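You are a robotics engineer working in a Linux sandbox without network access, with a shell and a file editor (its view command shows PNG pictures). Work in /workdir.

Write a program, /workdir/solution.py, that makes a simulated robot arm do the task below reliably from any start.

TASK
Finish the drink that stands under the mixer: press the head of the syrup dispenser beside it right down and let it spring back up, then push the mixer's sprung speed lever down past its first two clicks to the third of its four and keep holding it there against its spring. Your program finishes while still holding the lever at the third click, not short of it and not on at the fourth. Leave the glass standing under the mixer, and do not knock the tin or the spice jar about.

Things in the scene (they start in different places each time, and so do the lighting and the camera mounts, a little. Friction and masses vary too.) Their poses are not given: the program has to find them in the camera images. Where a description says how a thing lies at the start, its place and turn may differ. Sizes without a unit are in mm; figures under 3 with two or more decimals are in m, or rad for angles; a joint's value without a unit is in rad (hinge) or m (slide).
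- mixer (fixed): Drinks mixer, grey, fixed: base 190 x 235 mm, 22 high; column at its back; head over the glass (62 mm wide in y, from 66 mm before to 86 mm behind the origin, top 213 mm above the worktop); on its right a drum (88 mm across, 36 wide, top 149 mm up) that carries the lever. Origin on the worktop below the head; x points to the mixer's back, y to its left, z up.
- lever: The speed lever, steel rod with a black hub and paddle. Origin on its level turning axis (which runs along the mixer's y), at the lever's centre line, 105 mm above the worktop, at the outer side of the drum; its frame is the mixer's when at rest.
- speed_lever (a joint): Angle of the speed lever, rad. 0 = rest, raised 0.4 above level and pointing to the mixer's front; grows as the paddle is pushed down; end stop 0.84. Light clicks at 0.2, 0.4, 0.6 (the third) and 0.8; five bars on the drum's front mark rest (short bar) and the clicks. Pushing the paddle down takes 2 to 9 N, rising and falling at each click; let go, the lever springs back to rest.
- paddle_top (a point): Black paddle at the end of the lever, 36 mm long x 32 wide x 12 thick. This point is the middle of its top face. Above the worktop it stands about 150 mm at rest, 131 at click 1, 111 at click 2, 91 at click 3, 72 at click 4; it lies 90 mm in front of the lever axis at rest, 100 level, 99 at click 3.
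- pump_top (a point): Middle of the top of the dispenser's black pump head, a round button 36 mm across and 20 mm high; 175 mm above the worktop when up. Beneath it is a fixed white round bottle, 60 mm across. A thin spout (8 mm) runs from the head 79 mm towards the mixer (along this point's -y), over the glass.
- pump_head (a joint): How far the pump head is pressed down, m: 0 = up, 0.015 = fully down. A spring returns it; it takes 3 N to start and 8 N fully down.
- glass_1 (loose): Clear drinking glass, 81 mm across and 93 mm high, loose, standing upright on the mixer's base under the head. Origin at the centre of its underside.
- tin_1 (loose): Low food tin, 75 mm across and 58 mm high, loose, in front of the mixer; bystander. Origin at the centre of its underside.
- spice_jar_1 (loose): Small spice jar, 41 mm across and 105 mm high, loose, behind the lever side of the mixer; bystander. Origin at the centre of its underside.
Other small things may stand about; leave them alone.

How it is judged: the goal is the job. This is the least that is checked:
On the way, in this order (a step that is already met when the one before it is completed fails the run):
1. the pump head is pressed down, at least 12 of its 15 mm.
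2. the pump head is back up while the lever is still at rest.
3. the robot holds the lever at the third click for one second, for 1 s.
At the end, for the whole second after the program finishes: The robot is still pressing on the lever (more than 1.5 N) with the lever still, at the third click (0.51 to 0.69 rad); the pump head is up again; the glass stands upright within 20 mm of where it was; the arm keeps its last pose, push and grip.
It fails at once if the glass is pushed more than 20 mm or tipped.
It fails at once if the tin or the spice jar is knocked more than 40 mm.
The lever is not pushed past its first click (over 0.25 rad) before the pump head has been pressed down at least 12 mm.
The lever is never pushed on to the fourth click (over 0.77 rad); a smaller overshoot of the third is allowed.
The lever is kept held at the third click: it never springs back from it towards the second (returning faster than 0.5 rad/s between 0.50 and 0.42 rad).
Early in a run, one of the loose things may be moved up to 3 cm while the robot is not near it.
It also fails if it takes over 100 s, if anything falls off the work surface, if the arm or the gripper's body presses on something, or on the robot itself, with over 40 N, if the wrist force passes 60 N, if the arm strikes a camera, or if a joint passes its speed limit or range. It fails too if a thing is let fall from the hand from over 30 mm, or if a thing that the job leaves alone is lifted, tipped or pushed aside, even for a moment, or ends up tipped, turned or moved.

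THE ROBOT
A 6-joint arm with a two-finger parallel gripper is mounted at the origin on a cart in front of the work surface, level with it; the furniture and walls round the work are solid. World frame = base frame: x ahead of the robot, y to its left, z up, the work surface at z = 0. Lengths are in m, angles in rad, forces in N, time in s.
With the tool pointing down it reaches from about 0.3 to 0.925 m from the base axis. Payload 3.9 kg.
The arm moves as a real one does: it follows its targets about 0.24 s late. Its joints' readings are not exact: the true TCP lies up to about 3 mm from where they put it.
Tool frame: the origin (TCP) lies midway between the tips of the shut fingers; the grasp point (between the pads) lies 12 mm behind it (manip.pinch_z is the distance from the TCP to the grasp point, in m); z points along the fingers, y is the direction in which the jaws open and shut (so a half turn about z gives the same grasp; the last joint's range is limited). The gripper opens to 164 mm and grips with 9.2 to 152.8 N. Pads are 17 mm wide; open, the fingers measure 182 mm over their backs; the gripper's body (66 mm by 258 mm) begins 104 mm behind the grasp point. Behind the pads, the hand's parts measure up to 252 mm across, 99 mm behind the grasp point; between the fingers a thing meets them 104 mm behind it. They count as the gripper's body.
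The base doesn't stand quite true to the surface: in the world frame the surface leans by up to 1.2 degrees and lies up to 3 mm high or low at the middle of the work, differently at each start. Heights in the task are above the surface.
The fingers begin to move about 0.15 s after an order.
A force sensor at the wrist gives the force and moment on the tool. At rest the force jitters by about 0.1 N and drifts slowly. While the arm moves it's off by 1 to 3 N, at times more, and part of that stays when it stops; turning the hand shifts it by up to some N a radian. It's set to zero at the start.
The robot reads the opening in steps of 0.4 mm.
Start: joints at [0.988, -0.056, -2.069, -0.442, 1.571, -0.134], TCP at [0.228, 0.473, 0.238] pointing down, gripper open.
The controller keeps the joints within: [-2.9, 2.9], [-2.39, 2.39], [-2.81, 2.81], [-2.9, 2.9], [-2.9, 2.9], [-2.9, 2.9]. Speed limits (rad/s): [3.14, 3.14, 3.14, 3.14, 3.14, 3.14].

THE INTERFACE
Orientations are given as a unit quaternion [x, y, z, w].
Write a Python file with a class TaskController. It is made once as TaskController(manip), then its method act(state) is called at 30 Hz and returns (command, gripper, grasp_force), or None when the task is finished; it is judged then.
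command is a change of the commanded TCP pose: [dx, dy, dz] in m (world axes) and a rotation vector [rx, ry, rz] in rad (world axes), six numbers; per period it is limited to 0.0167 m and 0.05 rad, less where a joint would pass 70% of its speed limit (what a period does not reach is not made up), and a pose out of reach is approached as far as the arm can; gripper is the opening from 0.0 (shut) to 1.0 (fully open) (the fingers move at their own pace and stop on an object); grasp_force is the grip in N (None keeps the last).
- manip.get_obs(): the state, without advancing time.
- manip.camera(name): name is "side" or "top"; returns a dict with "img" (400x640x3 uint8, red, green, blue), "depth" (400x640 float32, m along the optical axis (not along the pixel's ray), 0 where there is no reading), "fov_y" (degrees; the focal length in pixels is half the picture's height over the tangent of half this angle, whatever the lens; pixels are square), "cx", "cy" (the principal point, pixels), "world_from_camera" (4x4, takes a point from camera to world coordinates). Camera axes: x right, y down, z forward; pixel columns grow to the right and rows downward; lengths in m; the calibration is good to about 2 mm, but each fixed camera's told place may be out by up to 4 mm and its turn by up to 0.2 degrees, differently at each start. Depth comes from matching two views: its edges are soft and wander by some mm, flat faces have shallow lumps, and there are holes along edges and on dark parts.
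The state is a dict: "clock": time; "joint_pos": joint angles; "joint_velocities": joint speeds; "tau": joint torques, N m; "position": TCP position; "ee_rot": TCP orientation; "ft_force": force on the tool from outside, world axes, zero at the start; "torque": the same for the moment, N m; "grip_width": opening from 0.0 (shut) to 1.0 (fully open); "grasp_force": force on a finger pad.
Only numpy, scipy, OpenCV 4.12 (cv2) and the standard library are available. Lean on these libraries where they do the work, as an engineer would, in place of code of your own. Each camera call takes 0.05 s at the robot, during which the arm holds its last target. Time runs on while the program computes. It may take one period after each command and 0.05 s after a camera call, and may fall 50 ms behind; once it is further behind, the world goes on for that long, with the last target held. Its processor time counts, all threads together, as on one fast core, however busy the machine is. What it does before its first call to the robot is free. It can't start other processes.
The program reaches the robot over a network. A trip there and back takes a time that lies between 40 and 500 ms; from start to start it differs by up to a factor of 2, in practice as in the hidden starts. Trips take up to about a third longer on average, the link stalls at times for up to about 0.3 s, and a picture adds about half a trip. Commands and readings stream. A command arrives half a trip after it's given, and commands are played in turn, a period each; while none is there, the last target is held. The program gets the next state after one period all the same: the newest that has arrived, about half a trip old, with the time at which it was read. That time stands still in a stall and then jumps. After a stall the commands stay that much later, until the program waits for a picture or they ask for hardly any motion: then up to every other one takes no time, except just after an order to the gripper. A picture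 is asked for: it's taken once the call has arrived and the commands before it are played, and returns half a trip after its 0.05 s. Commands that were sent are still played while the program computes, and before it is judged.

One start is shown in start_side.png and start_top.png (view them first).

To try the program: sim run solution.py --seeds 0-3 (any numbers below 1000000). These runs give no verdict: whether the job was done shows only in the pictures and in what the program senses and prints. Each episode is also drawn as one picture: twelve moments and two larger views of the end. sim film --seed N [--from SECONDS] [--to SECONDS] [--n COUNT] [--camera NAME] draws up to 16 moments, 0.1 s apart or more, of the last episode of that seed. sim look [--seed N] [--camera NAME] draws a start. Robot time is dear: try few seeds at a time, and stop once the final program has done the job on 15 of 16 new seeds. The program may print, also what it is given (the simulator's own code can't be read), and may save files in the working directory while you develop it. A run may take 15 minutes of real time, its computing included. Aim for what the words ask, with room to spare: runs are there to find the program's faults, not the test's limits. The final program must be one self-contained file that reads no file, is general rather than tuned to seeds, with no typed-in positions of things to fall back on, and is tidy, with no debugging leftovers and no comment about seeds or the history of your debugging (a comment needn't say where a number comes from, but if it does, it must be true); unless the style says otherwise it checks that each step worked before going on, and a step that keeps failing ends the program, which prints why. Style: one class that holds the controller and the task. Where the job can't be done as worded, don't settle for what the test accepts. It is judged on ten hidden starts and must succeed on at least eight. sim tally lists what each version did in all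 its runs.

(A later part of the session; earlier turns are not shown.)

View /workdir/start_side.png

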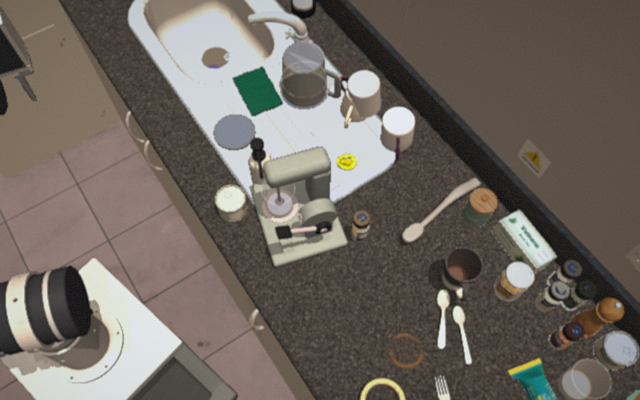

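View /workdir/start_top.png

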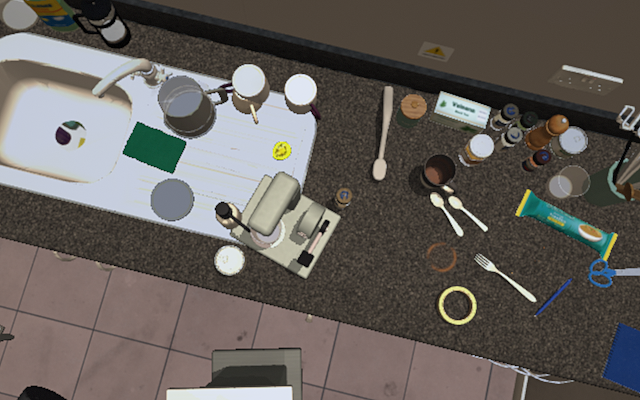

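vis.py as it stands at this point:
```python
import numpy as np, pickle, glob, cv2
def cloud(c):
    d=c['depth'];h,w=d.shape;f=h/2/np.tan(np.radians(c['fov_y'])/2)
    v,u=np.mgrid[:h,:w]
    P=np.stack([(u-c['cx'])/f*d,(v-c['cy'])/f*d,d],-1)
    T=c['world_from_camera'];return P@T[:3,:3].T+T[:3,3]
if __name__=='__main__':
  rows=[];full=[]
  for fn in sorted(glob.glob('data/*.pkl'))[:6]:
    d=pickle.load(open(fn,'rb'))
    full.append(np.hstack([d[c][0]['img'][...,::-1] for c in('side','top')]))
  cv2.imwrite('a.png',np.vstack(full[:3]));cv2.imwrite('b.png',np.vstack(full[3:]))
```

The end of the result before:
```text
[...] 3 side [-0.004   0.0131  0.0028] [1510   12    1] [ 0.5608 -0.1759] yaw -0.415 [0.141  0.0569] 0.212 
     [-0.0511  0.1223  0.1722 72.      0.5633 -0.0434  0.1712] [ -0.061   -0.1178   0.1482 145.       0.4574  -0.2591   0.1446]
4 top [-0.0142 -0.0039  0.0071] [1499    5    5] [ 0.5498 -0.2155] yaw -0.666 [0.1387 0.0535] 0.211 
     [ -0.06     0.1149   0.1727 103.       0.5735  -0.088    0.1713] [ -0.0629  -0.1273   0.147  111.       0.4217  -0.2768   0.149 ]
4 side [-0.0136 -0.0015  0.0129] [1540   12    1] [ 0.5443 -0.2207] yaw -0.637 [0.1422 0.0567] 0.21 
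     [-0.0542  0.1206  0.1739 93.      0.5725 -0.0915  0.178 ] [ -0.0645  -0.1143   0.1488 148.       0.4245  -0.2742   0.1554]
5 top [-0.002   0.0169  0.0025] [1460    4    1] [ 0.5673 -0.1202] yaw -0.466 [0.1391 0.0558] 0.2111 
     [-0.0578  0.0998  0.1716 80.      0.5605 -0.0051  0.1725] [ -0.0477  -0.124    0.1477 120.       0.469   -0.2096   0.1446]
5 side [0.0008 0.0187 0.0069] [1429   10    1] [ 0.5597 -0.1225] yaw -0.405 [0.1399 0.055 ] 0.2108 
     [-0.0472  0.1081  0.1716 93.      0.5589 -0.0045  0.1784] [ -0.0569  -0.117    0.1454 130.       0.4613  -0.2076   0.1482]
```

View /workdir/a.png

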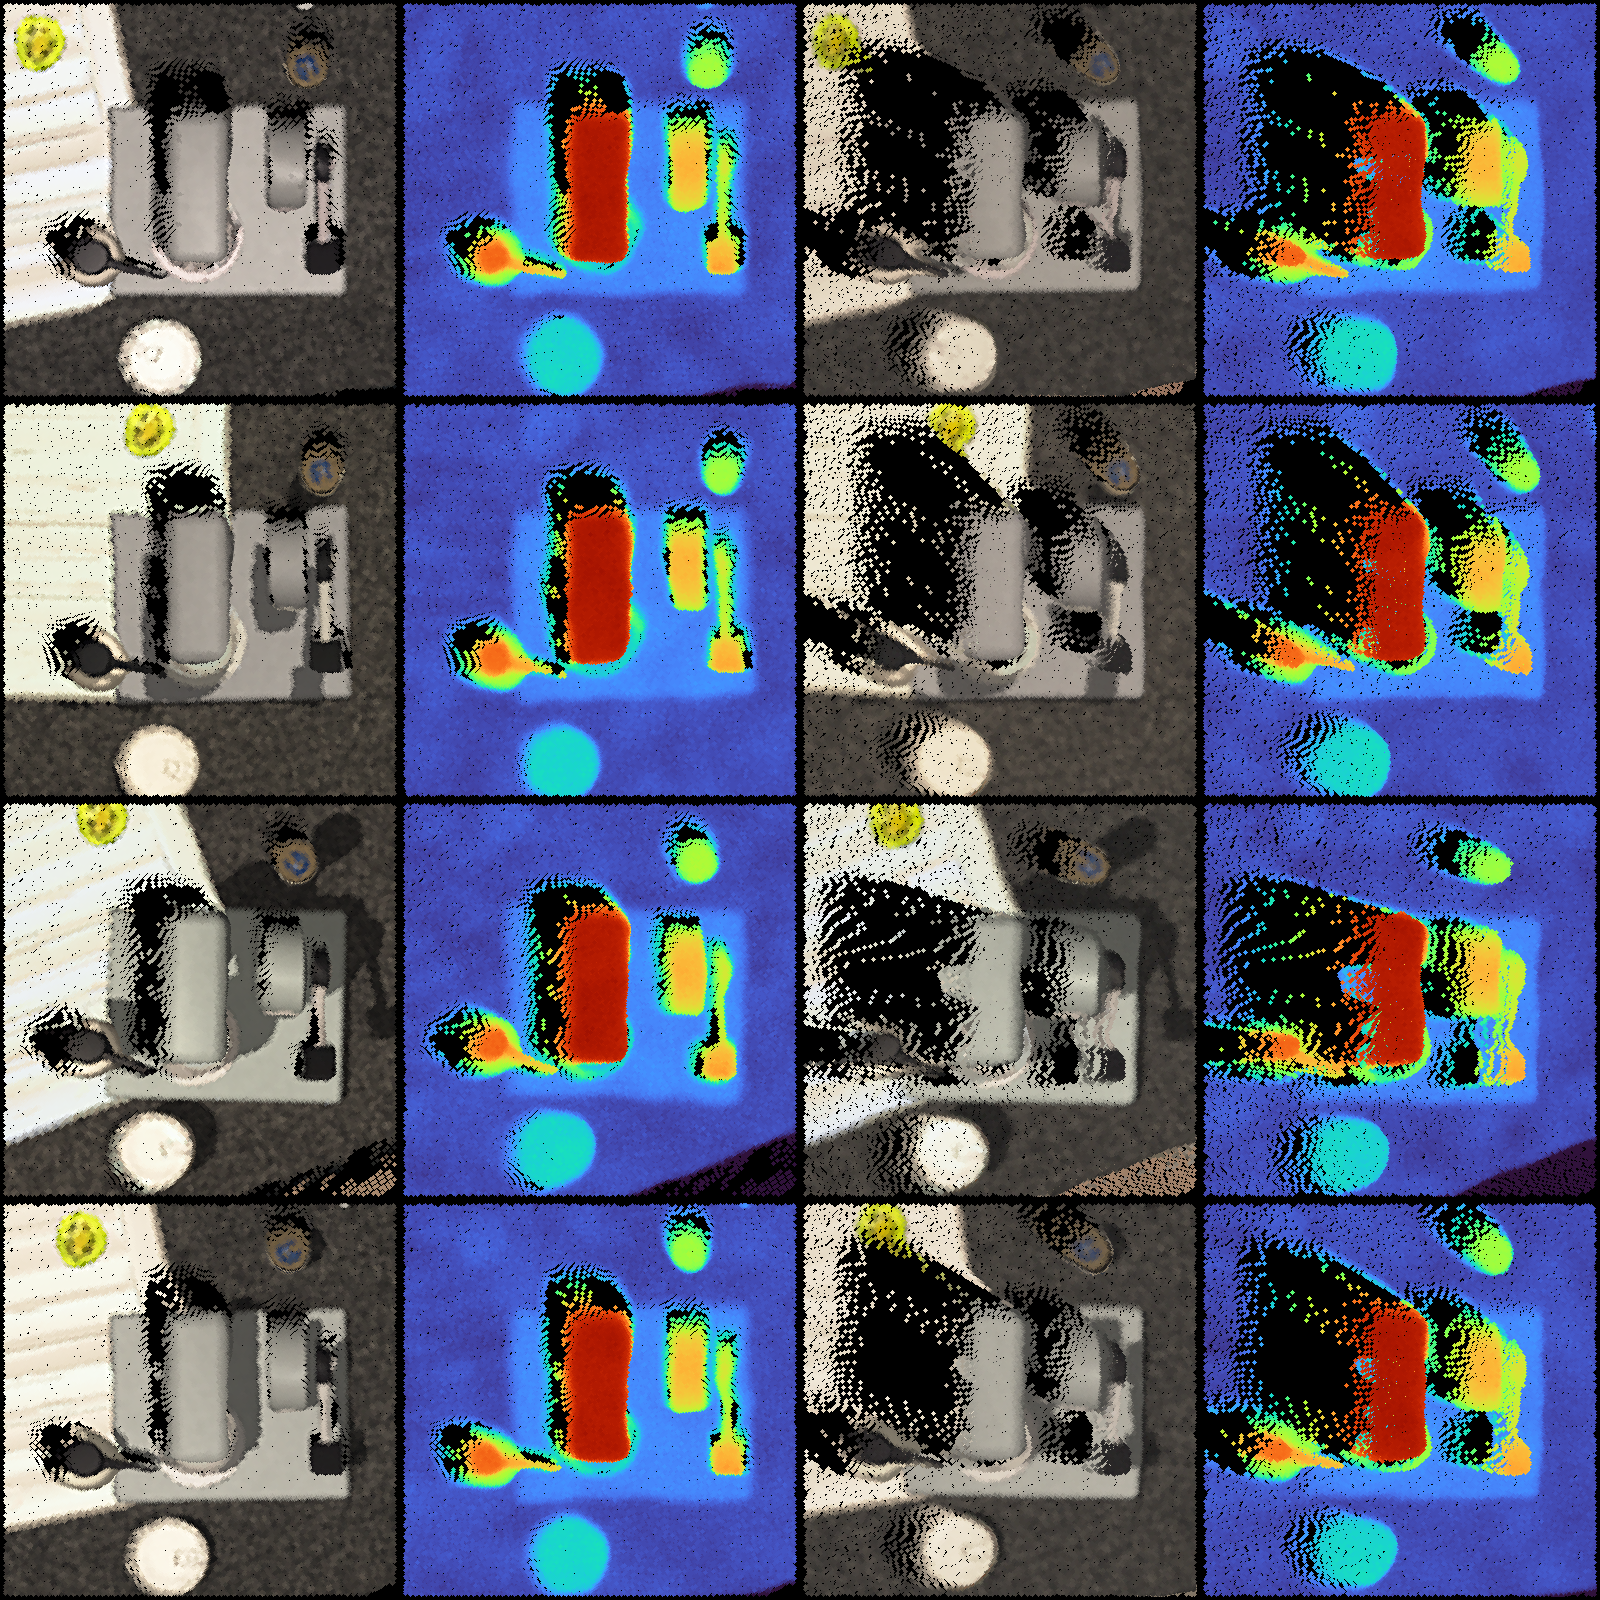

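```bash
cd /workdir; cat > core.py <<'E'
"""Press the syrup pump right down, then hold the mixer's speed lever at its third click.

The cameras find the mixer, the pump button and the lever's paddle. Both are pushed from
above with the shut fingertips; the wrist force gives their exact heights and checks each step.
"""
import cv2
import numpy as np
from scipy import ndimage
from scipy.spatial.transform import Rotation


class TaskController:
    PERIOD = 1 / 30
    CAMERAS = ("top", "side")
    GRIP_FORCE = 40.0

    # Sizes from the task description, in m and rad; heights are above the worktop.
    HEAD_TOP, HEAD_SIZE, HEAD_CENTRE_X = 0.213, (0.152, 0.062), 0.010
    PUMP_TOP, PUMP_RADIUS, PUMP_THICKNESS, PUMP_STROKE = 0.175, 0.018, 0.020, 0.015
    PADDLE_TOP, PADDLE_SIZE = 0.1495, (0.036, 0.032, 0.012)
    AXIS_HEIGHT, LEVER_LENGTH, REST_SLOPE = 0.105, 0.100, 0.4
    CLICK_SPACING, THIRD_CLICK = 0.2, 0.6
    TIP_HALF_WIDTH = 0.009

    TRAVEL_HEIGHT = HEAD_TOP + 0.06

    def __init__(self, manip):
        self.manip = manip
        self.state = None
        self.target = None      # commanded TCP position
        self.attitude = None    # commanded TCP orientation
        self.origin = None      # mixer frame: origin and axes in the world
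        self.axes = None
        self.steps = self._task()

    def act(self, state):
        self.state = state
        try:
            return next(self.steps), 0.0, self.GRIP_FORCE
        except StopIteration:
            return None
        except RuntimeError as why:
            print(f"Giving up: {why}")
            return None

    # ------------------------------------------------------------------ seeing

    def _view(self, name, frames=2):
        """A camera's pictures averaged, with each pixel's world point and height above the worktop."""
        shots = [self.manip.camera(name) for _ in range(frames)]
        depths = np.array([shot["depth"] for shot in shots])
        depth = depths.sum(0) / np.maximum((depths > 0).sum(0), 1)
        shot = shots[0]
        focal = depth.shape[0] / 2 / np.tan(np.radians(shot["fov_y"]) / 2)
        lens = np.array([[focal, 0, shot["cx"]], [0, focal, shot["cy"]], [0, 0, 1]])
        pose = np.asarray(shot["world_from_camera"])
        rows, cols = np.indices(depth.shape)
        rays = np.dstack([cols, rows, np.ones_like(rows)]) @ (pose[:3, :3] @ np.linalg.inv(lens)).T
        points = pose[:3, 3] + rays * np.where(depth > 0, depth, np.nan)[..., None]
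        reach = np.hypot(points[..., 0], points[..., 1])
        in_reach = (points[..., 0] > 0.3) & (reach < 0.925)
        plane = self._fit_worktop(points[in_reach & (np.abs(points[..., 2]) < 0.025)][::4])
        return {
            "grey": np.mean([shot["img"] for shot in shots], axis=(0, 3)).astype(np.float32),
            "points": points,
            "height": points[..., 2] - points[..., :2] @ plane[:2] - plane[2],
            "in_reach": in_reach,
            "plane": plane,
            "eye": pose[:3, 3],
            "project": lens @ pose[:3, :3].T,
        }

    @staticmethod
    def _fit_worktop(points):
        """The plane z = a x + b y + c through the points, ignoring what lies on it."""
        if len(points) < 500:
            raise RuntimeError("the worktop is not in view")
        design = np.column_stack([points[:, :2], np.ones(len(points))])
        keep = np.ones(len(points), bool)
        for tolerance in (0.015, 0.008, 0.006, 0.006, 0.006):
            plane = np.linalg.lstsq(design[keep], points[keep, 2], rcond=None)[0]
            keep = np.abs(design @ plane - points[:, 2]) < tolerance
        return plane

    def _find_head(self, view):
        """Centre and long direction (x, y) of the patch that is as high and as large as the mixer's head."""
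        level = view["in_reach"] & (np.abs(view["height"] - self.HEAD_TOP) < 0.018)
        labels, _ = ndimage.label(level)
        best, best_misfit = None, 0.03
        for label in np.flatnonzero(np.bincount(labels.ravel())[1:] > 300) + 1:
            patch = view["points"][labels == label][:, :2]
            centre, directions, variances = cv2.PCACompute2(patch, None)
            misfit = np.abs(np.sqrt(12 * variances.ravel()) - self.HEAD_SIZE).max()
            if misfit < best_misfit:
                best, best_misfit = (centre[0], directions[0]), misfit
        if best is None:
            raise RuntimeError("the mixer's head is not in view")
        return best

    def _set_mixer_frame(self, plane, head_centre, back):
        up = np.array([-plane[0], -plane[1], 1.0])
        back = np.append(back, back @ plane[:2])
        up, back = up / np.linalg.norm(up), back / np.linalg.norm(back)
        self.axes = np.column_stack([back, np.cross(up, back), up])
        self.origin = np.append(head_centre, head_centre @ plane[:2] + plane[2]) - self.HEAD_CENTRE_X * back

    def _match_black_part(self, view, solid, top, side):
        """Match the outline of a black convex solid on one side of the mixer (+1 left, -1 right).

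        `solid` holds its corners about the middle of its top face, which is `top` high.
        Returns that middle in the mixer frame and the match's correlation.
        """
        cell, half = 0.001, 40
        xs, ys = np.arange(-0.18, 0.12, cell), np.arange(-0.12, 0.12, cell) + side * 0.13
        grid = np.dstack([*np.meshgrid(xs, ys), np.full((len(ys), len(xs)), top)])
        pixels = (self._to_world(grid) - view["eye"]) @ view["project"].T
        pixels = (pixels[..., :2] / pixels[..., 2:]).astype(np.float32)

        # Black parts may lack depth, so a pixel is ruled out only if it is known to lie much lower.
        on_head = view["in_reach"] & (np.abs(view["height"] - self.HEAD_TOP) < 0.01)
        black = np.clip((0.6 - view["grey"] / np.median(view["grey"][on_head])) / 0.25, 0, 1)
        black[view["height"] < top - 0.08] = 0
        level_view = cv2.remap(black, pixels, None, cv2.INTER_LINEAR)

        place = grid.mean(axis=(0, 1))
        for _ in range(2):      # the outline depends a little on where the part is
            sight = place - self._to_mixer(view["eye"])
            shadow = (solid[:, :2] - np.outer(solid[:, 2], sight[:2] / sight[2])) / cell + half
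            outline = np.zeros((2 * half + 1, 2 * half + 1), np.float32)
            cv2.fillConvexPoly(outline, cv2.convexHull(np.rint(shadow).astype(np.int32)), 1.0)
            _, score, _, (col, row) = cv2.minMaxLoc(cv2.matchTemplate(level_view, outline, cv2.TM_CCOEFF))
            place = grid[row + half, col + half]
        return place, score / (outline.size * outline.var())

    def _locate(self):
        """Set the mixer frame; return the tops of the pump button and of the paddle in it."""
        views = [self._view(name) for name in self.CAMERAS]
        plane = np.mean([view["plane"] for view in views], axis=0)
        centres, directions = zip(*(self._find_head(view) for view in views))
        along = sum(direction * np.sign(direction @ directions[0]) for direction in directions)

        button = np.array([[self.PUMP_RADIUS * np.cos(a), self.PUMP_RADIUS * np.sin(a), z]
                           for a in np.linspace(0, 2 * np.pi, 32) for z in (0, -self.PUMP_THICKNESS)])
        box = np.array([[x, y, z] for x in (-0.5, 0.5) for y in (-0.5, 0.5) for z in (0, -1)])
        paddle = Rotation.from_euler("y", self.REST_SLOPE).apply(box * self.PADDLE_SIZE)
        parts = (("pump button", button, self.PUMP_TOP, 1), ("paddle", paddle, self.PADDLE_TOP, -1))

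        # The drum, on the mixer's right, tells its back from its front.
        self._set_mixer_frame(plane, np.mean(centres, axis=0), along)
        x, y, z = self._to_mixer(views[0]["points"][views[0]["in_reach"]]).T
        drum = (np.abs(x) < 0.1) & (np.abs(np.abs(y) - 0.09) < 0.04) & (np.abs(z - 0.143) < 0.01)
        if np.sign(y[drum]).sum() > 0:
            self._set_mixer_frame(plane, np.mean(centres, axis=0), -along)

        found = []
        for name, solid, top, side in parts:
            places, scores = zip(*(self._match_black_part(view, solid, top, side) for view in views))
            print(name, np.round(places, 4).tolist(), np.round(scores, 2), np.sign(y[drum]).mean().round(2)) #DBG
            if min(scores) < 0.4 or np.linalg.norm(places[0] - places[1]) > 0.02:
                raise RuntimeError(f"the cameras do not agree on where the {name} is")
            found.append(np.mean(places, axis=0))
        return found

    def _to_world(self, point):
        return self.origin + np.asarray(point) @ self.axes.T

    def _to_mixer(self, point):
        return (np.asarray(point) - self.origin) @ self.axes

E
cat > off.py <<'E'
import sys,pickle,glob,time,numpy as np,cv2,importlib
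M=importlib.import_module(sys.argv[1]);T=M.TaskController
if not hasattr(T,'_task'):T._task=lambda s:None
class F:
    def __init__(s,d):s.d=d;s.i={'top':0,'side':0}
    def camera(s,n):s.i[n]+=1;return s.d[n][s.i[n]%len(s.d[n])]
tiles=[]
for fn in sorted(glob.glob('data/*.pkl')):
    d=pickle.load(open(fn,'rb'));t=T(F(d));t0=time.process_time();r=t._locate();print(fn,time.process_time()-t0,np.round(r,4).tolist())
    col=[]
    for c in('top','side'):
        v=t._view(c);I=cv2.resize(d[c][0]['img'][...,::-1],None,fx=5,fy=5,interpolation=cv2.INTER_CUBIC)
        for p in r:
            q=v['project']@(t._to_world(p)-v['eye']);u,w=((q[:2]/q[2]+.5)*5).astype(int);cv2.circle(I,(u,w),3,(0,0,255),-1);col.append(I[w-110:w+110,u-110:u+110])
    tiles.append(np.vstack(col))
cv2.imwrite('a.png',np.hstack(tiles))
E
python3 off.py core
```

View /workdir/a.png

```text
pump button [[-0.056, 0.109, 0.175], [-0.056, 0.103, 0.175]] [0.6  0.74] -0.68
paddle [[-0.051, -0.12, 0.1495], [0.035, -0.12, 0.1495]] [0.79 0.64] -0.68
Traceback (most recent call last):
  File "/workdir/off.py", line 9, in <module>
    d=pickle.load(open(fn,'rb'));t=T(F(d));t0=time.process_time();r=t._locate();print(fn,time.process_time()-t0,np.round(r,4).tolist())
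                                                                    ~~~~~~~~~^^
  File "/workdir/core.py", line 160, in _locate
    raise RuntimeError(f"the cameras do not agree on where the {name} is")
RuntimeError: the cameras do not agree on where the paddle is
```

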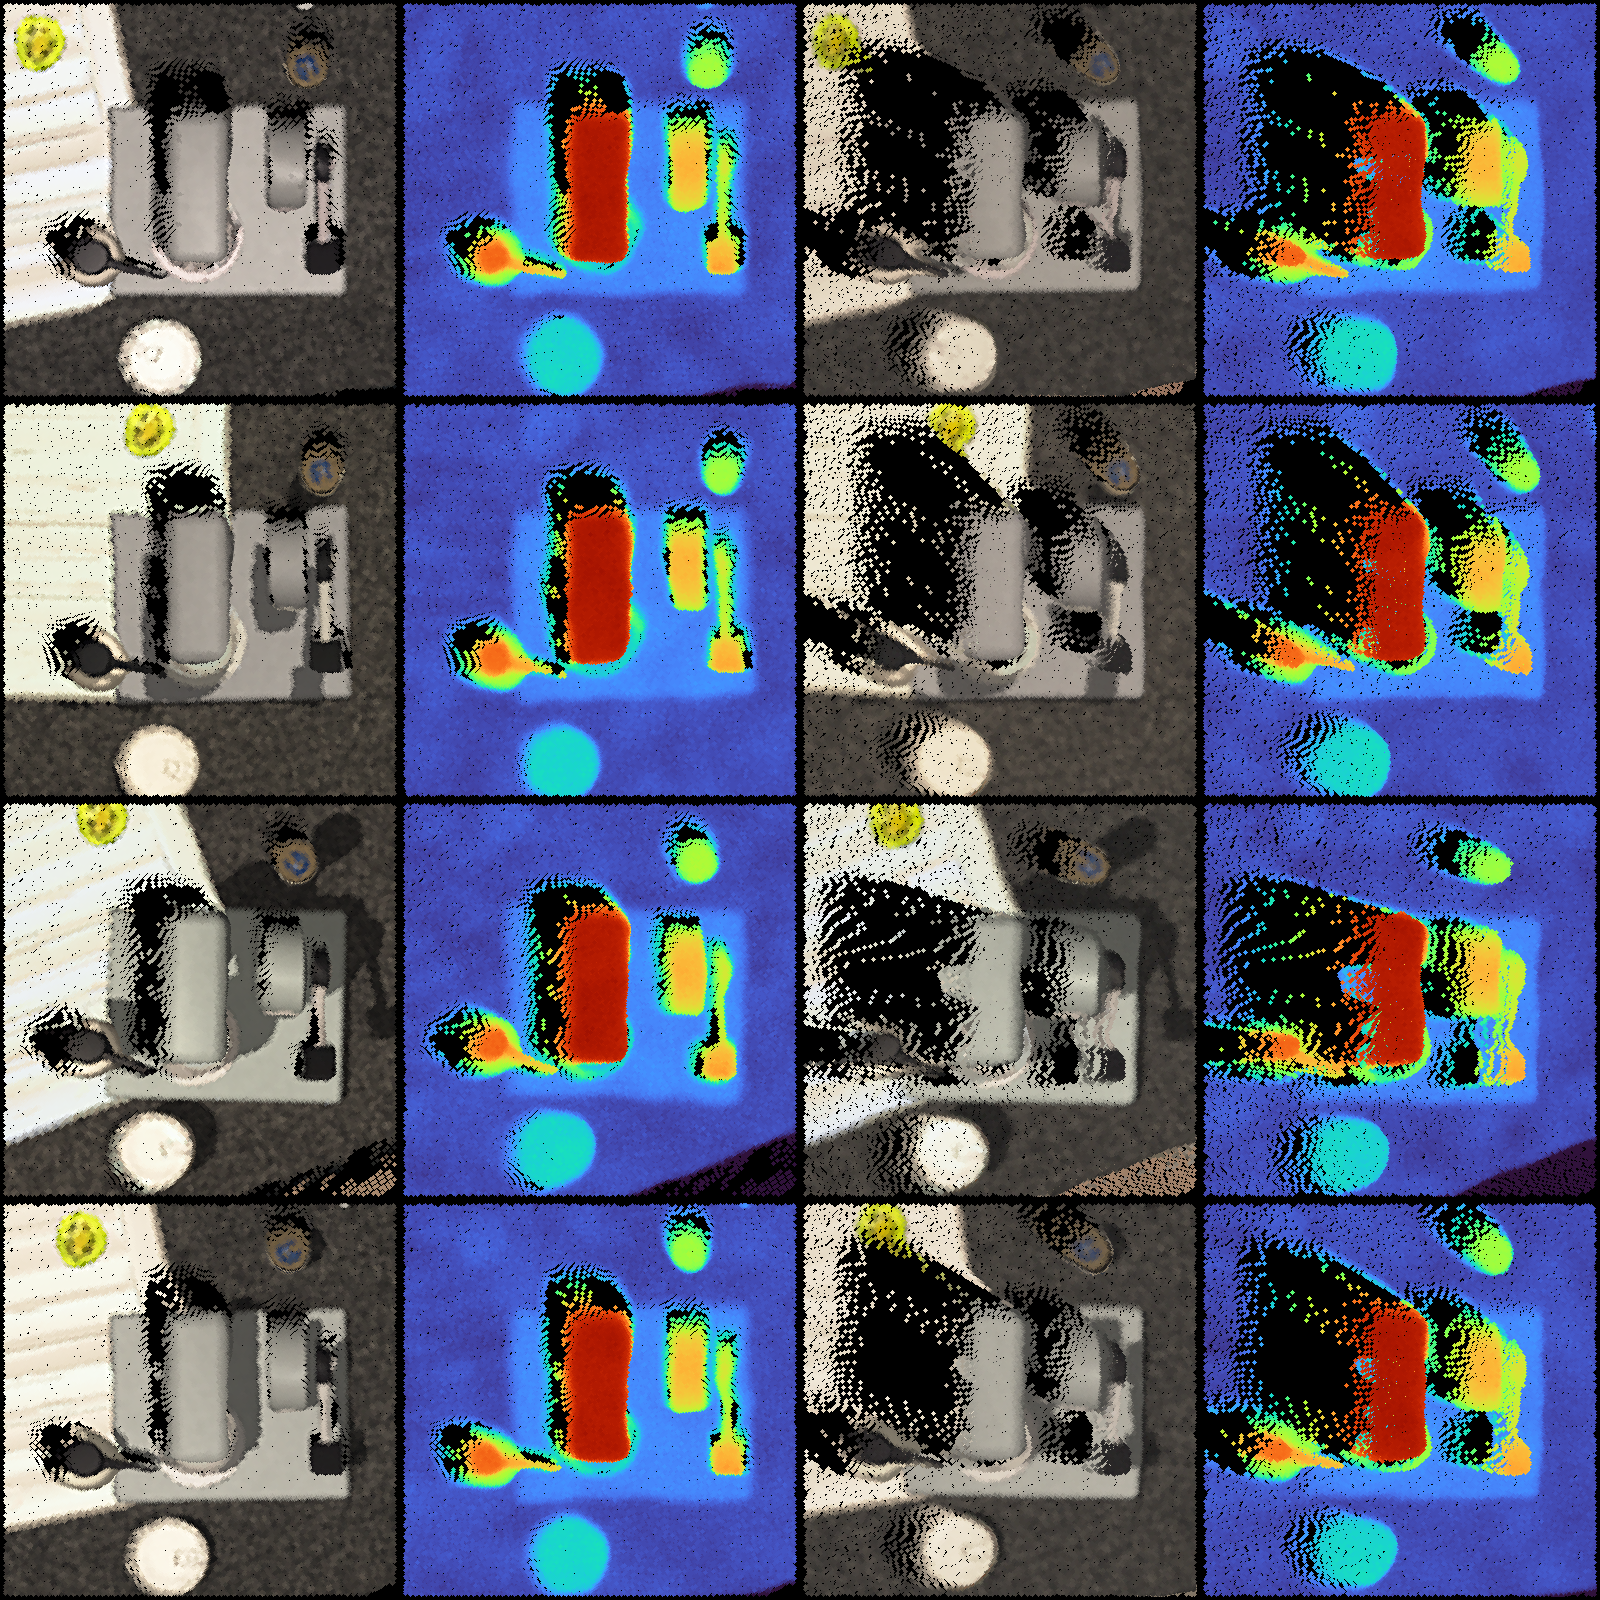

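```bash
cd /workdir; python3 - <<'E'
s=open('core.py').read()
a=s.index('    def _match_black_part');b=s.index('    def _locate')
s=s[:a]+'''    def _match_black_part(self, view, solid, near, search):
        """Match the outline of a black convex solid within `search` of `near`, at the height of `near`.

        `solid` holds its corners about the middle of its top face. Returns that middle, in the
        mixer frame, and a score that is 1 for a perfect match.
        """
        cell, half = 0.001, 45
        offsets = cell * np.arange(-half - round(search / cell), half + round(search / cell) + 1)
        grid = near + np.dstack([*np.meshgrid(offsets, offsets), np.zeros((len(offsets),) * 2)])
        pixels = (self._to_world(grid) - view["eye"]) @ view["project"].T
        pixels = (pixels[..., :2] / pixels[..., 2:]).astype(np.float32)

        # Black parts may lack depth, so a pixel is ruled out only if it is known to lie much lower.
        on_head = view["in_reach"] & (np.abs(view["height"] - self.HEAD_TOP) < 0.01)
        black = np.clip((0.7 - view["grey"] / np.median(view["grey"][on_head])) / 0.35, 0, 1)
        black[view["height"] < near[2] - 0.1] = 0
        level_view = cv2.remap(black, pixels, None, cv2.INTER_LINEAR)

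        sight = near - self._to_mixer(view["eye"])
        corners = (solid[:, :2] - np.outer(solid[:, 2], sight[:2] / sight[2])) / cell + half
        outline = np.zeros((2 * half + 1, 2 * half + 1), np.float32)
        cv2.fillConvexPoly(outline, cv2.convexHull(np.rint(corners).astype(np.int32)), 1.0)
        kernel = outline - 0.85 * cv2.GaussianBlur(outline, None, 6)    # black inside, not black around
        _, score, _, (col, row) = cv2.minMaxLoc(cv2.matchTemplate(level_view, kernel, cv2.TM_CCORR))
        return grid[row + half, col + half], score / (kernel * outline).sum()

'''+s[b:]
a=s.index('        found = []');b=s.index('    def _to_world')
s=s[:a]+'''        x, y, z = self._to_mixer(views[0]["points"][views[0]["in_reach"]]).T
        drum_x, drum_y = np.median(x[drum & (y < 0)]), np.median(y[drum & (y < 0)])
        found = []
        for name, solid, near, search in (
                ("pump button", button, (0.0, 0.12, self.PUMP_TOP), 0.1),
                ("paddle", paddle, (drum_x - 0.09, drum_y - 0.034, self.PADDLE_TOP), 0.035)):
            first, first_score = self._match_black_part(views[0], solid, np.array(near), search)
            second, second_score = self._match_black_part(views[1], solid, first, 0.018)
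            print(name, np.round([near,first,second-first], 4).tolist(), np.round([first_score,second_score], 2)) #DBG
            if min(first_score, second_score) < 0.3:
                raise RuntimeError(f"the cameras do not agree on where the {name} is")
            found.append((first + second) / 2)
        return found

'''+s[b:]
s=s.replace('''        parts = (("pump button", button, self.PUMP_TOP, 1), ("paddle", paddle, self.PADDLE_TOP, -1))\n''','')
open('core.py','w').write(s)
E
python3 off.py core
```

View /workdir/a.png

```text
pump button [[0.0, 0.12, 0.175], [-0.055, 0.109, 0.175], [0.0, -0.004, 0.0]] [0.66 0.61]
paddle [[-0.0621, -0.124, 0.1495], [-0.0511, -0.119, 0.1495], [0.001, 0.003, 0.0]] [0.7  0.51]
data/0_88527734.pkl 0.182885858 [[-0.055, 0.107, 0.175], [-0.0506, -0.1175, 0.1495]]
pump button [[0.0, 0.12, 0.175], [-0.063, 0.108, 0.175], [0.003, -0.011, 0.0]] [0.78 0.6 ]
paddle [[-0.0722, -0.1212, 0.1495], [-0.0572, -0.1192, 0.1495], [0.004, -0.005, 0.0]] [0.66 0.54]
data/1_88527966.pkl 0.10296343099999983 [[-0.0615, 0.1025, 0.175], [-0.0552, -0.1217, 0.1495]]
pump button [[0.0, 0.12, 0.175], [-0.048, 0.111, 0.175], [-0.004, 0.001, 0.0]] [0.75 0.57]
paddle [[-0.0706, -0.124, 0.1495], [-0.0606, -0.117, 0.1495], [-0.002, 0.006, 0.0]] [0.66 0.58]
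data/2_88528336.pkl 0.08169975800000007 [[-0.05, 0.1115, 0.175], [-0.0616, -0.114, 0.1495]]
pump button [[0.0, 0.12, 0.175], [-0.053, 0.118, 0.175], [-0.008, -0.006, 0.0]] [0.78 0.6 ]
paddle [[-0.0679, -0.1222, 0.1495], [-0.0529, -0.1222, 0.1495], [-0.007, 0.004, 0.0]] [0.69 0.6 ]
data/3_88528435.pkl 0.08293658200000009 [[-0.057, 0.115, 0.175], [-0.0564, -0.1202, 0.1495]]
pump button [[0.0, 0.12, 0.175], [-0.059, 0.115, 0.175], [0.003, -0.004, 0.0]] [0.78 0.6 ]
paddle [[-0.0706, -0.1266, 0.1495], [-0.0656, -0.1246, 0.1495], [0.002, 0.005, 0.0]] [0.69 0.51]
data/4_88537583.pkl 0.11647919900000003 [[-0.0575, 0.113, 0.175], [-0.0646, -0.1221, 0.1495]]
pump button [[0.0, 0.12, 0.175], [-0.053, 0.105, 0.175], [-0.002, 0.0, 0.0]] [0.75 0.59]
paddle [[-0.065, -0.1195, 0.1495], [-0.049, -0.1175, 0.1495], [0.0, -0.004, 0.0]] [0.65 0.53]
data/5_88537911.pkl 0.10976116999999985 [[-0.054, 0.105, 0.175], [-0.049, -0.1195, 0.1495]]
```

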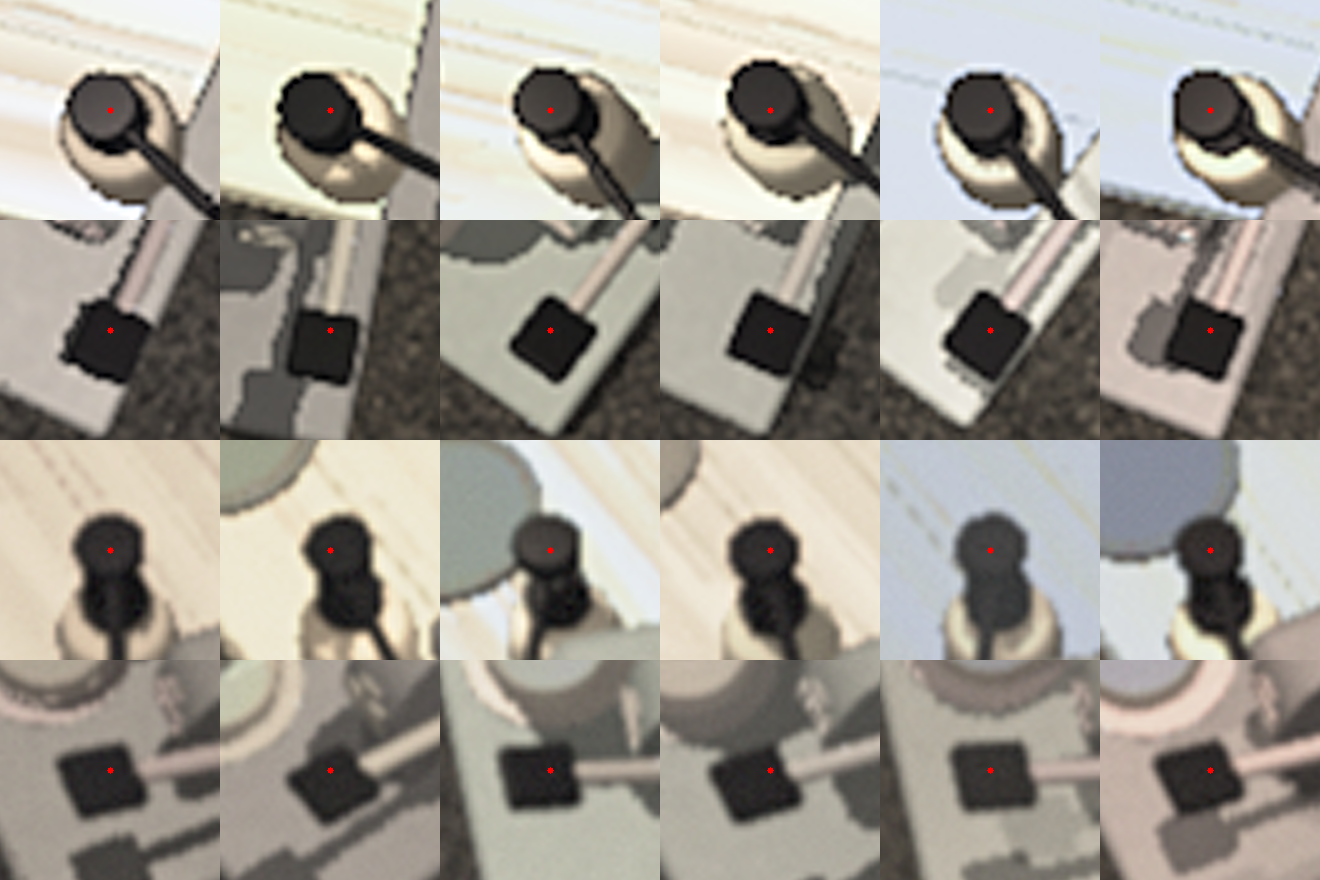

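```bash
cd /workdir; cp core.py probe.py; cat >> probe.py <<'E'
    def _send(self, cmd):
        st=self.state
        self.log.append([st['clock'],self.phase,*self._to_mixer(st['position']),*self._to_mixer(self.target),*(st['ft_force']@self.axes),*(st['torque']@self.axes),st['grip_width'],*st['joint_pos']])
        yield cmd

    def _move(self, goal, speed, attitude=None, until=None, smooth=True):
        start, goal = self.target, self._to_world(goal)
        turn = np.zeros(3) if attitude is None else (attitude*self.attitude.inv()).as_rotvec()
        n=max(1,int(np.ceil(max(np.linalg.norm(goal-start)/speed,np.linalg.norm(turn)/.5)/self.PERIOD)))
        s=np.linspace(0,1,n+1)
        if smooth: s=(1-np.cos(np.pi*s))/2
        for d in np.diff(s):
            if until and until(): return
            self.target=self.target+d*(goal-start)
            yield from self._send(d*np.r_[goal-start,turn])
        if attitude is not None:self.attitude=attitude
    def _wait(self,t):
        for _ in range(int(t*30)): yield from self._send(np.zeros(6))
    def _task(self):
        self.log=[];self.phase=0
        pump,pad=self._locate()
        self.target=np.array(self.state['position']);self.attitude=Rotation.from_quat(self.state['ee_rot'])
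        b,l,u=self.axes.T
        att=min((Rotation.from_matrix(np.column_stack([s*l,s*b,-u])) for s in(1,-1)),key=lambda r:(r*self.attitude.inv()).magnitude())
        Z=np.array([0,0,1.]);at=lambda p,z:np.r_[p[:2],z]
        yield from self._move(at(self._to_mixer(self.target),self.TRAVEL_HEIGHT),.08)
        yield from self._move(at(pump,self.TRAVEL_HEIGHT),.2,att)
        yield from self._move(pump+.015*Z,.08)
        yield from self._wait(1.5);self.phase=1
        f0=self.state['ft_force'][2];F=lambda:self.state['ft_force'][2]-f0
        yield from self._move(pump-.008*Z,.006,smooth=False)
        yield from self._wait(1.2)
        for i in range(15):
            if F()>14:break
            yield from self._move(self._to_mixer(self.target)-.001*Z,.005,smooth=False)
            yield from self._wait(1.0)
        yield from self._move(pump+.015*Z,.008,smooth=False)
        yield from self._wait(1.2);self.phase=2
        yield from self._move(at(pump,self.TRAVEL_HEIGHT),.08)
        yield from self._move(at(pad,self.TRAVEL_HEIGHT),.15)
        yield from self._move(pad+.02*Z,.08)
        yield from self._wait(1.5);self.phase=3
        yield from self._move(pad+.004*Z,.006,smooth=False)
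        def tip(q):
            a=.4-q;return np.array([pad[0]+.0898-.1*np.cos(a)+.006*np.sin(a),pad[1],.105+.1*np.sin(a)+.006*np.cos(a)+.009*abs(np.tan(a))])
        for q in np.arange(0,.601,.02): yield from self._move(tip(q),.007,smooth=False)
        yield from self._wait(2)
        import pickle
        pickle.dump((np.array(self.log),[self.manip.camera(c) for c in self.CAMERAS]),open('log_%d.pkl'%(self.origin[0]*1e5),'wb'))
E
sim run probe.py --seeds 0-1; ls . pics
cat > plot.py <<'E'
import numpy as np,cv2,pickle,glob
def plot(x,ys,title,W=800,H=380):
    I=np.full((H,W,3),255,'u1');x0,x1=x.min(),x.max();y0=min(y.min() for y in ys);y1=max(y.max() for y in ys)
    X=lambda v:50+(v-x0)/(x1-x0)*(W-60);Y=lambda v:H-25-(v-y0)/(y1-y0)*(H-45)
    def tk(a,b):
        s=10**np.floor(np.log10((b-a)/12));s*=next(k for k in(1,2,5,10) if (b-a)/s/k<16);return np.arange(np.ceil(a/s)*s,b,s)
    for v in tk(x0,x1):cv2.line(I,(int(X(v)),0),(int(X(v)),H-25),(225,)*3);cv2.putText(I,'%g'%round(v,4),(int(X(v))-10,H-8),0,.4,0)
    for v in tk(y0,y1):cv2.line(I,(50,int(Y(v))),(W,int(Y(v))),(225,)*3);cv2.putText(I,'%g'%round(v,4),(2,int(Y(v))),0,.4,0)
    for y,c in zip(ys,[(0,0,255),(0,150,0),(255,0,0),(0,0,0)]):cv2.polylines(I,[np.c_[X(x),Y(y)].astype('i4')],0,c,1,cv2.LINE_AA)
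    cv2.putText(I,title,(60,14),0,.5,0);return I
if __name__=='__main__':
  cols=[]
  for f in sorted(glob.glob('log_*.pkl')):
    L,_=pickle.load(open(f,'rb'));c=[]
    for p in(1,3):
        l=L[L[:,1]==p];c+=[plot(l[:,4]*1e3,[l[:,10],l[:,9],l[:,8]],f+' F(z red,y green,x blue) vs z'),plot(l[:,0],[l[:,10],(l[:,4]-l[:,7])*1e3,(l[:,2]-l[:,5])*1e3,(l[:,3]-l[:,6])*1e3],'Fz, err z, x, y vs t')]
    cols.append(np.vstack(c));print(L[:,15:].min(0),L[:,15:].max(0))
  cv2.imwrite('a.png',np.hstack(cols))
E
python3 plot.py
```

View /workdir/a.png

```text
seed 0: ran (51.87 s)
  peaks (forces smoothed over 0.04 s; joint_speed as a share of its limit): {'wrist_N': 36.23, 'joint_speed': 0.22}
  printed:
    pump button [[0.0, 0.12, 0.175], [-0.054, 0.118, 0.175], [-0.008, -0.006, 0.0]] [0.78 0.6 ]
    paddle [[-0.0671, -0.1215, 0.1495], [-0.0521, -0.1225, 0.1495], [-0.011, 0.004, 0.0]] [0.7  0.59]
seed 1: ran (52.18 s)
  peaks (forces smoothed over 0.04 s; joint_speed as a share of its limit): {'wrist_N': 18.83, 'joint_speed': 0.25}
  printed:
    pump button [[0.0, 0.12, 0.175], [-0.062, 0.109, 0.175], [0.003, -0.011, 0.0]] [0.78 0.6 ]
    paddle [[-0.0712, -0.1207, 0.1495], [-0.0632, -0.1187, 0.1495], [0.01, -0.008, 0.0]] [0.67 0.55]
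seed 0 drawn, picture: /workdir/pics/film_8_0.png
seed 1 drawn, picture: /workdir/pics/film_8_1.png
2 run
.:
a.png
b.png
cap.py
core.py
data
log_56673.pkl
log_58635.pkl
off.py
pics
probe.py
start_side.png
start_top.png
v2.py
v3.py
vis.py

pics:
film_8_0.png
film_8_1.png
[-0.65540784 -0.29584453 -2.30098293 -0.92475912  1.57075491 -1.77809669] [ 0.98786611  0.20428143 -1.88934002 -0.26361692  1.58312076 -0.13415594]
[-0.59672697 -0.28509742 -2.20191908 -0.88544339  1.56201312 -1.93887851] [ 0.98786341  0.26898247 -1.87890793 -0.26759547  1.57423153 -0.1341486 ]
```

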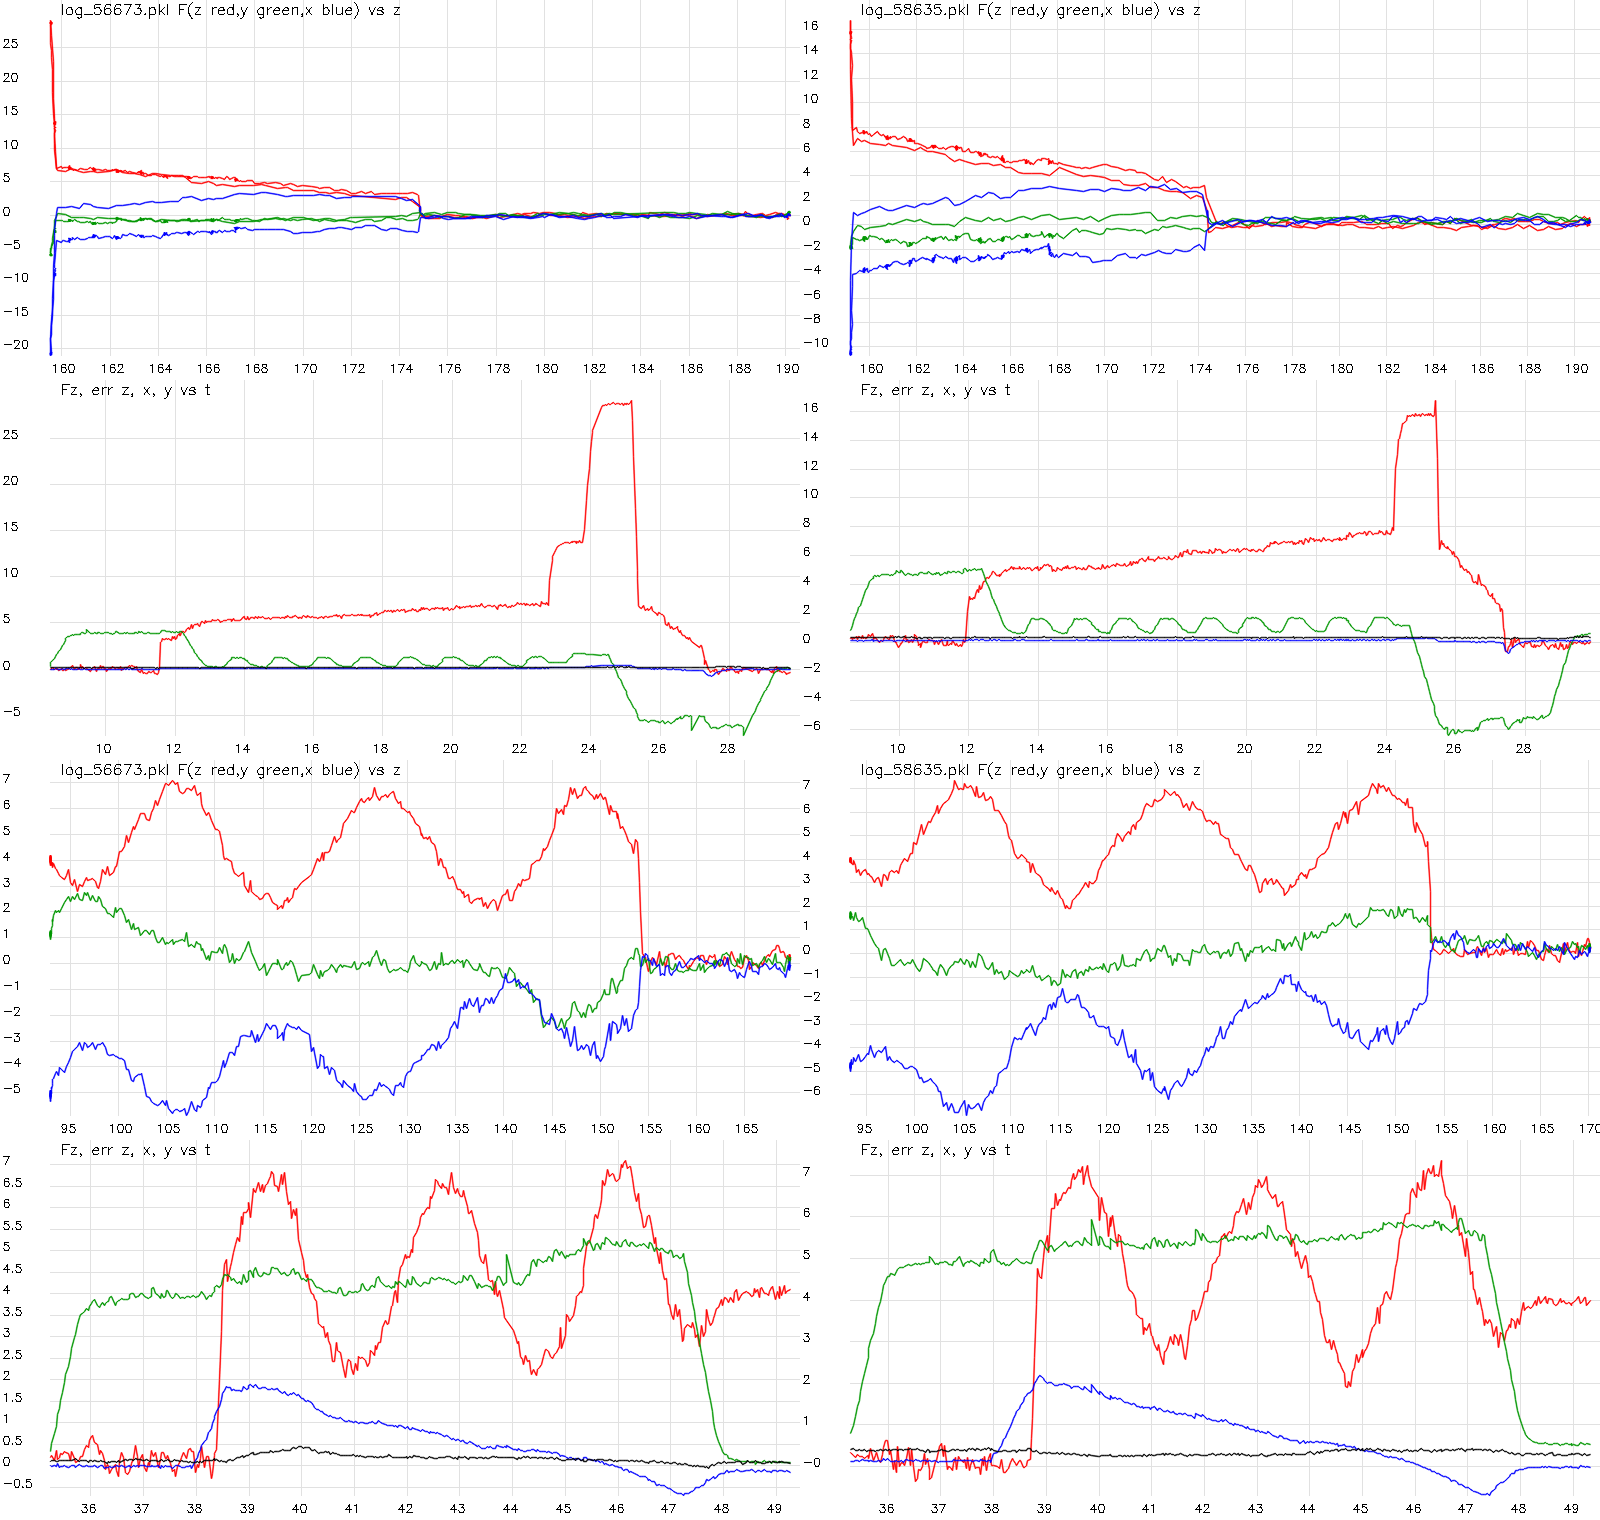

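View /workdir/pics/film_8_0.png

```bash
cd /workdir; python3 - <<'E'
import pickle,glob,cv2,numpy as np
r=[]
for f in sorted(glob.glob('log_*')):
    _,c=pickle.load(open(f,'rb'));r.append(cv2.resize(c[1]['img'][150:330,210:390,::-1],None,fx=4,fy=4,interpolation=cv2.INTER_CUBIC))
cv2.imwrite('b.png',np.hstack(r))
E
```

View /workdir/b.png

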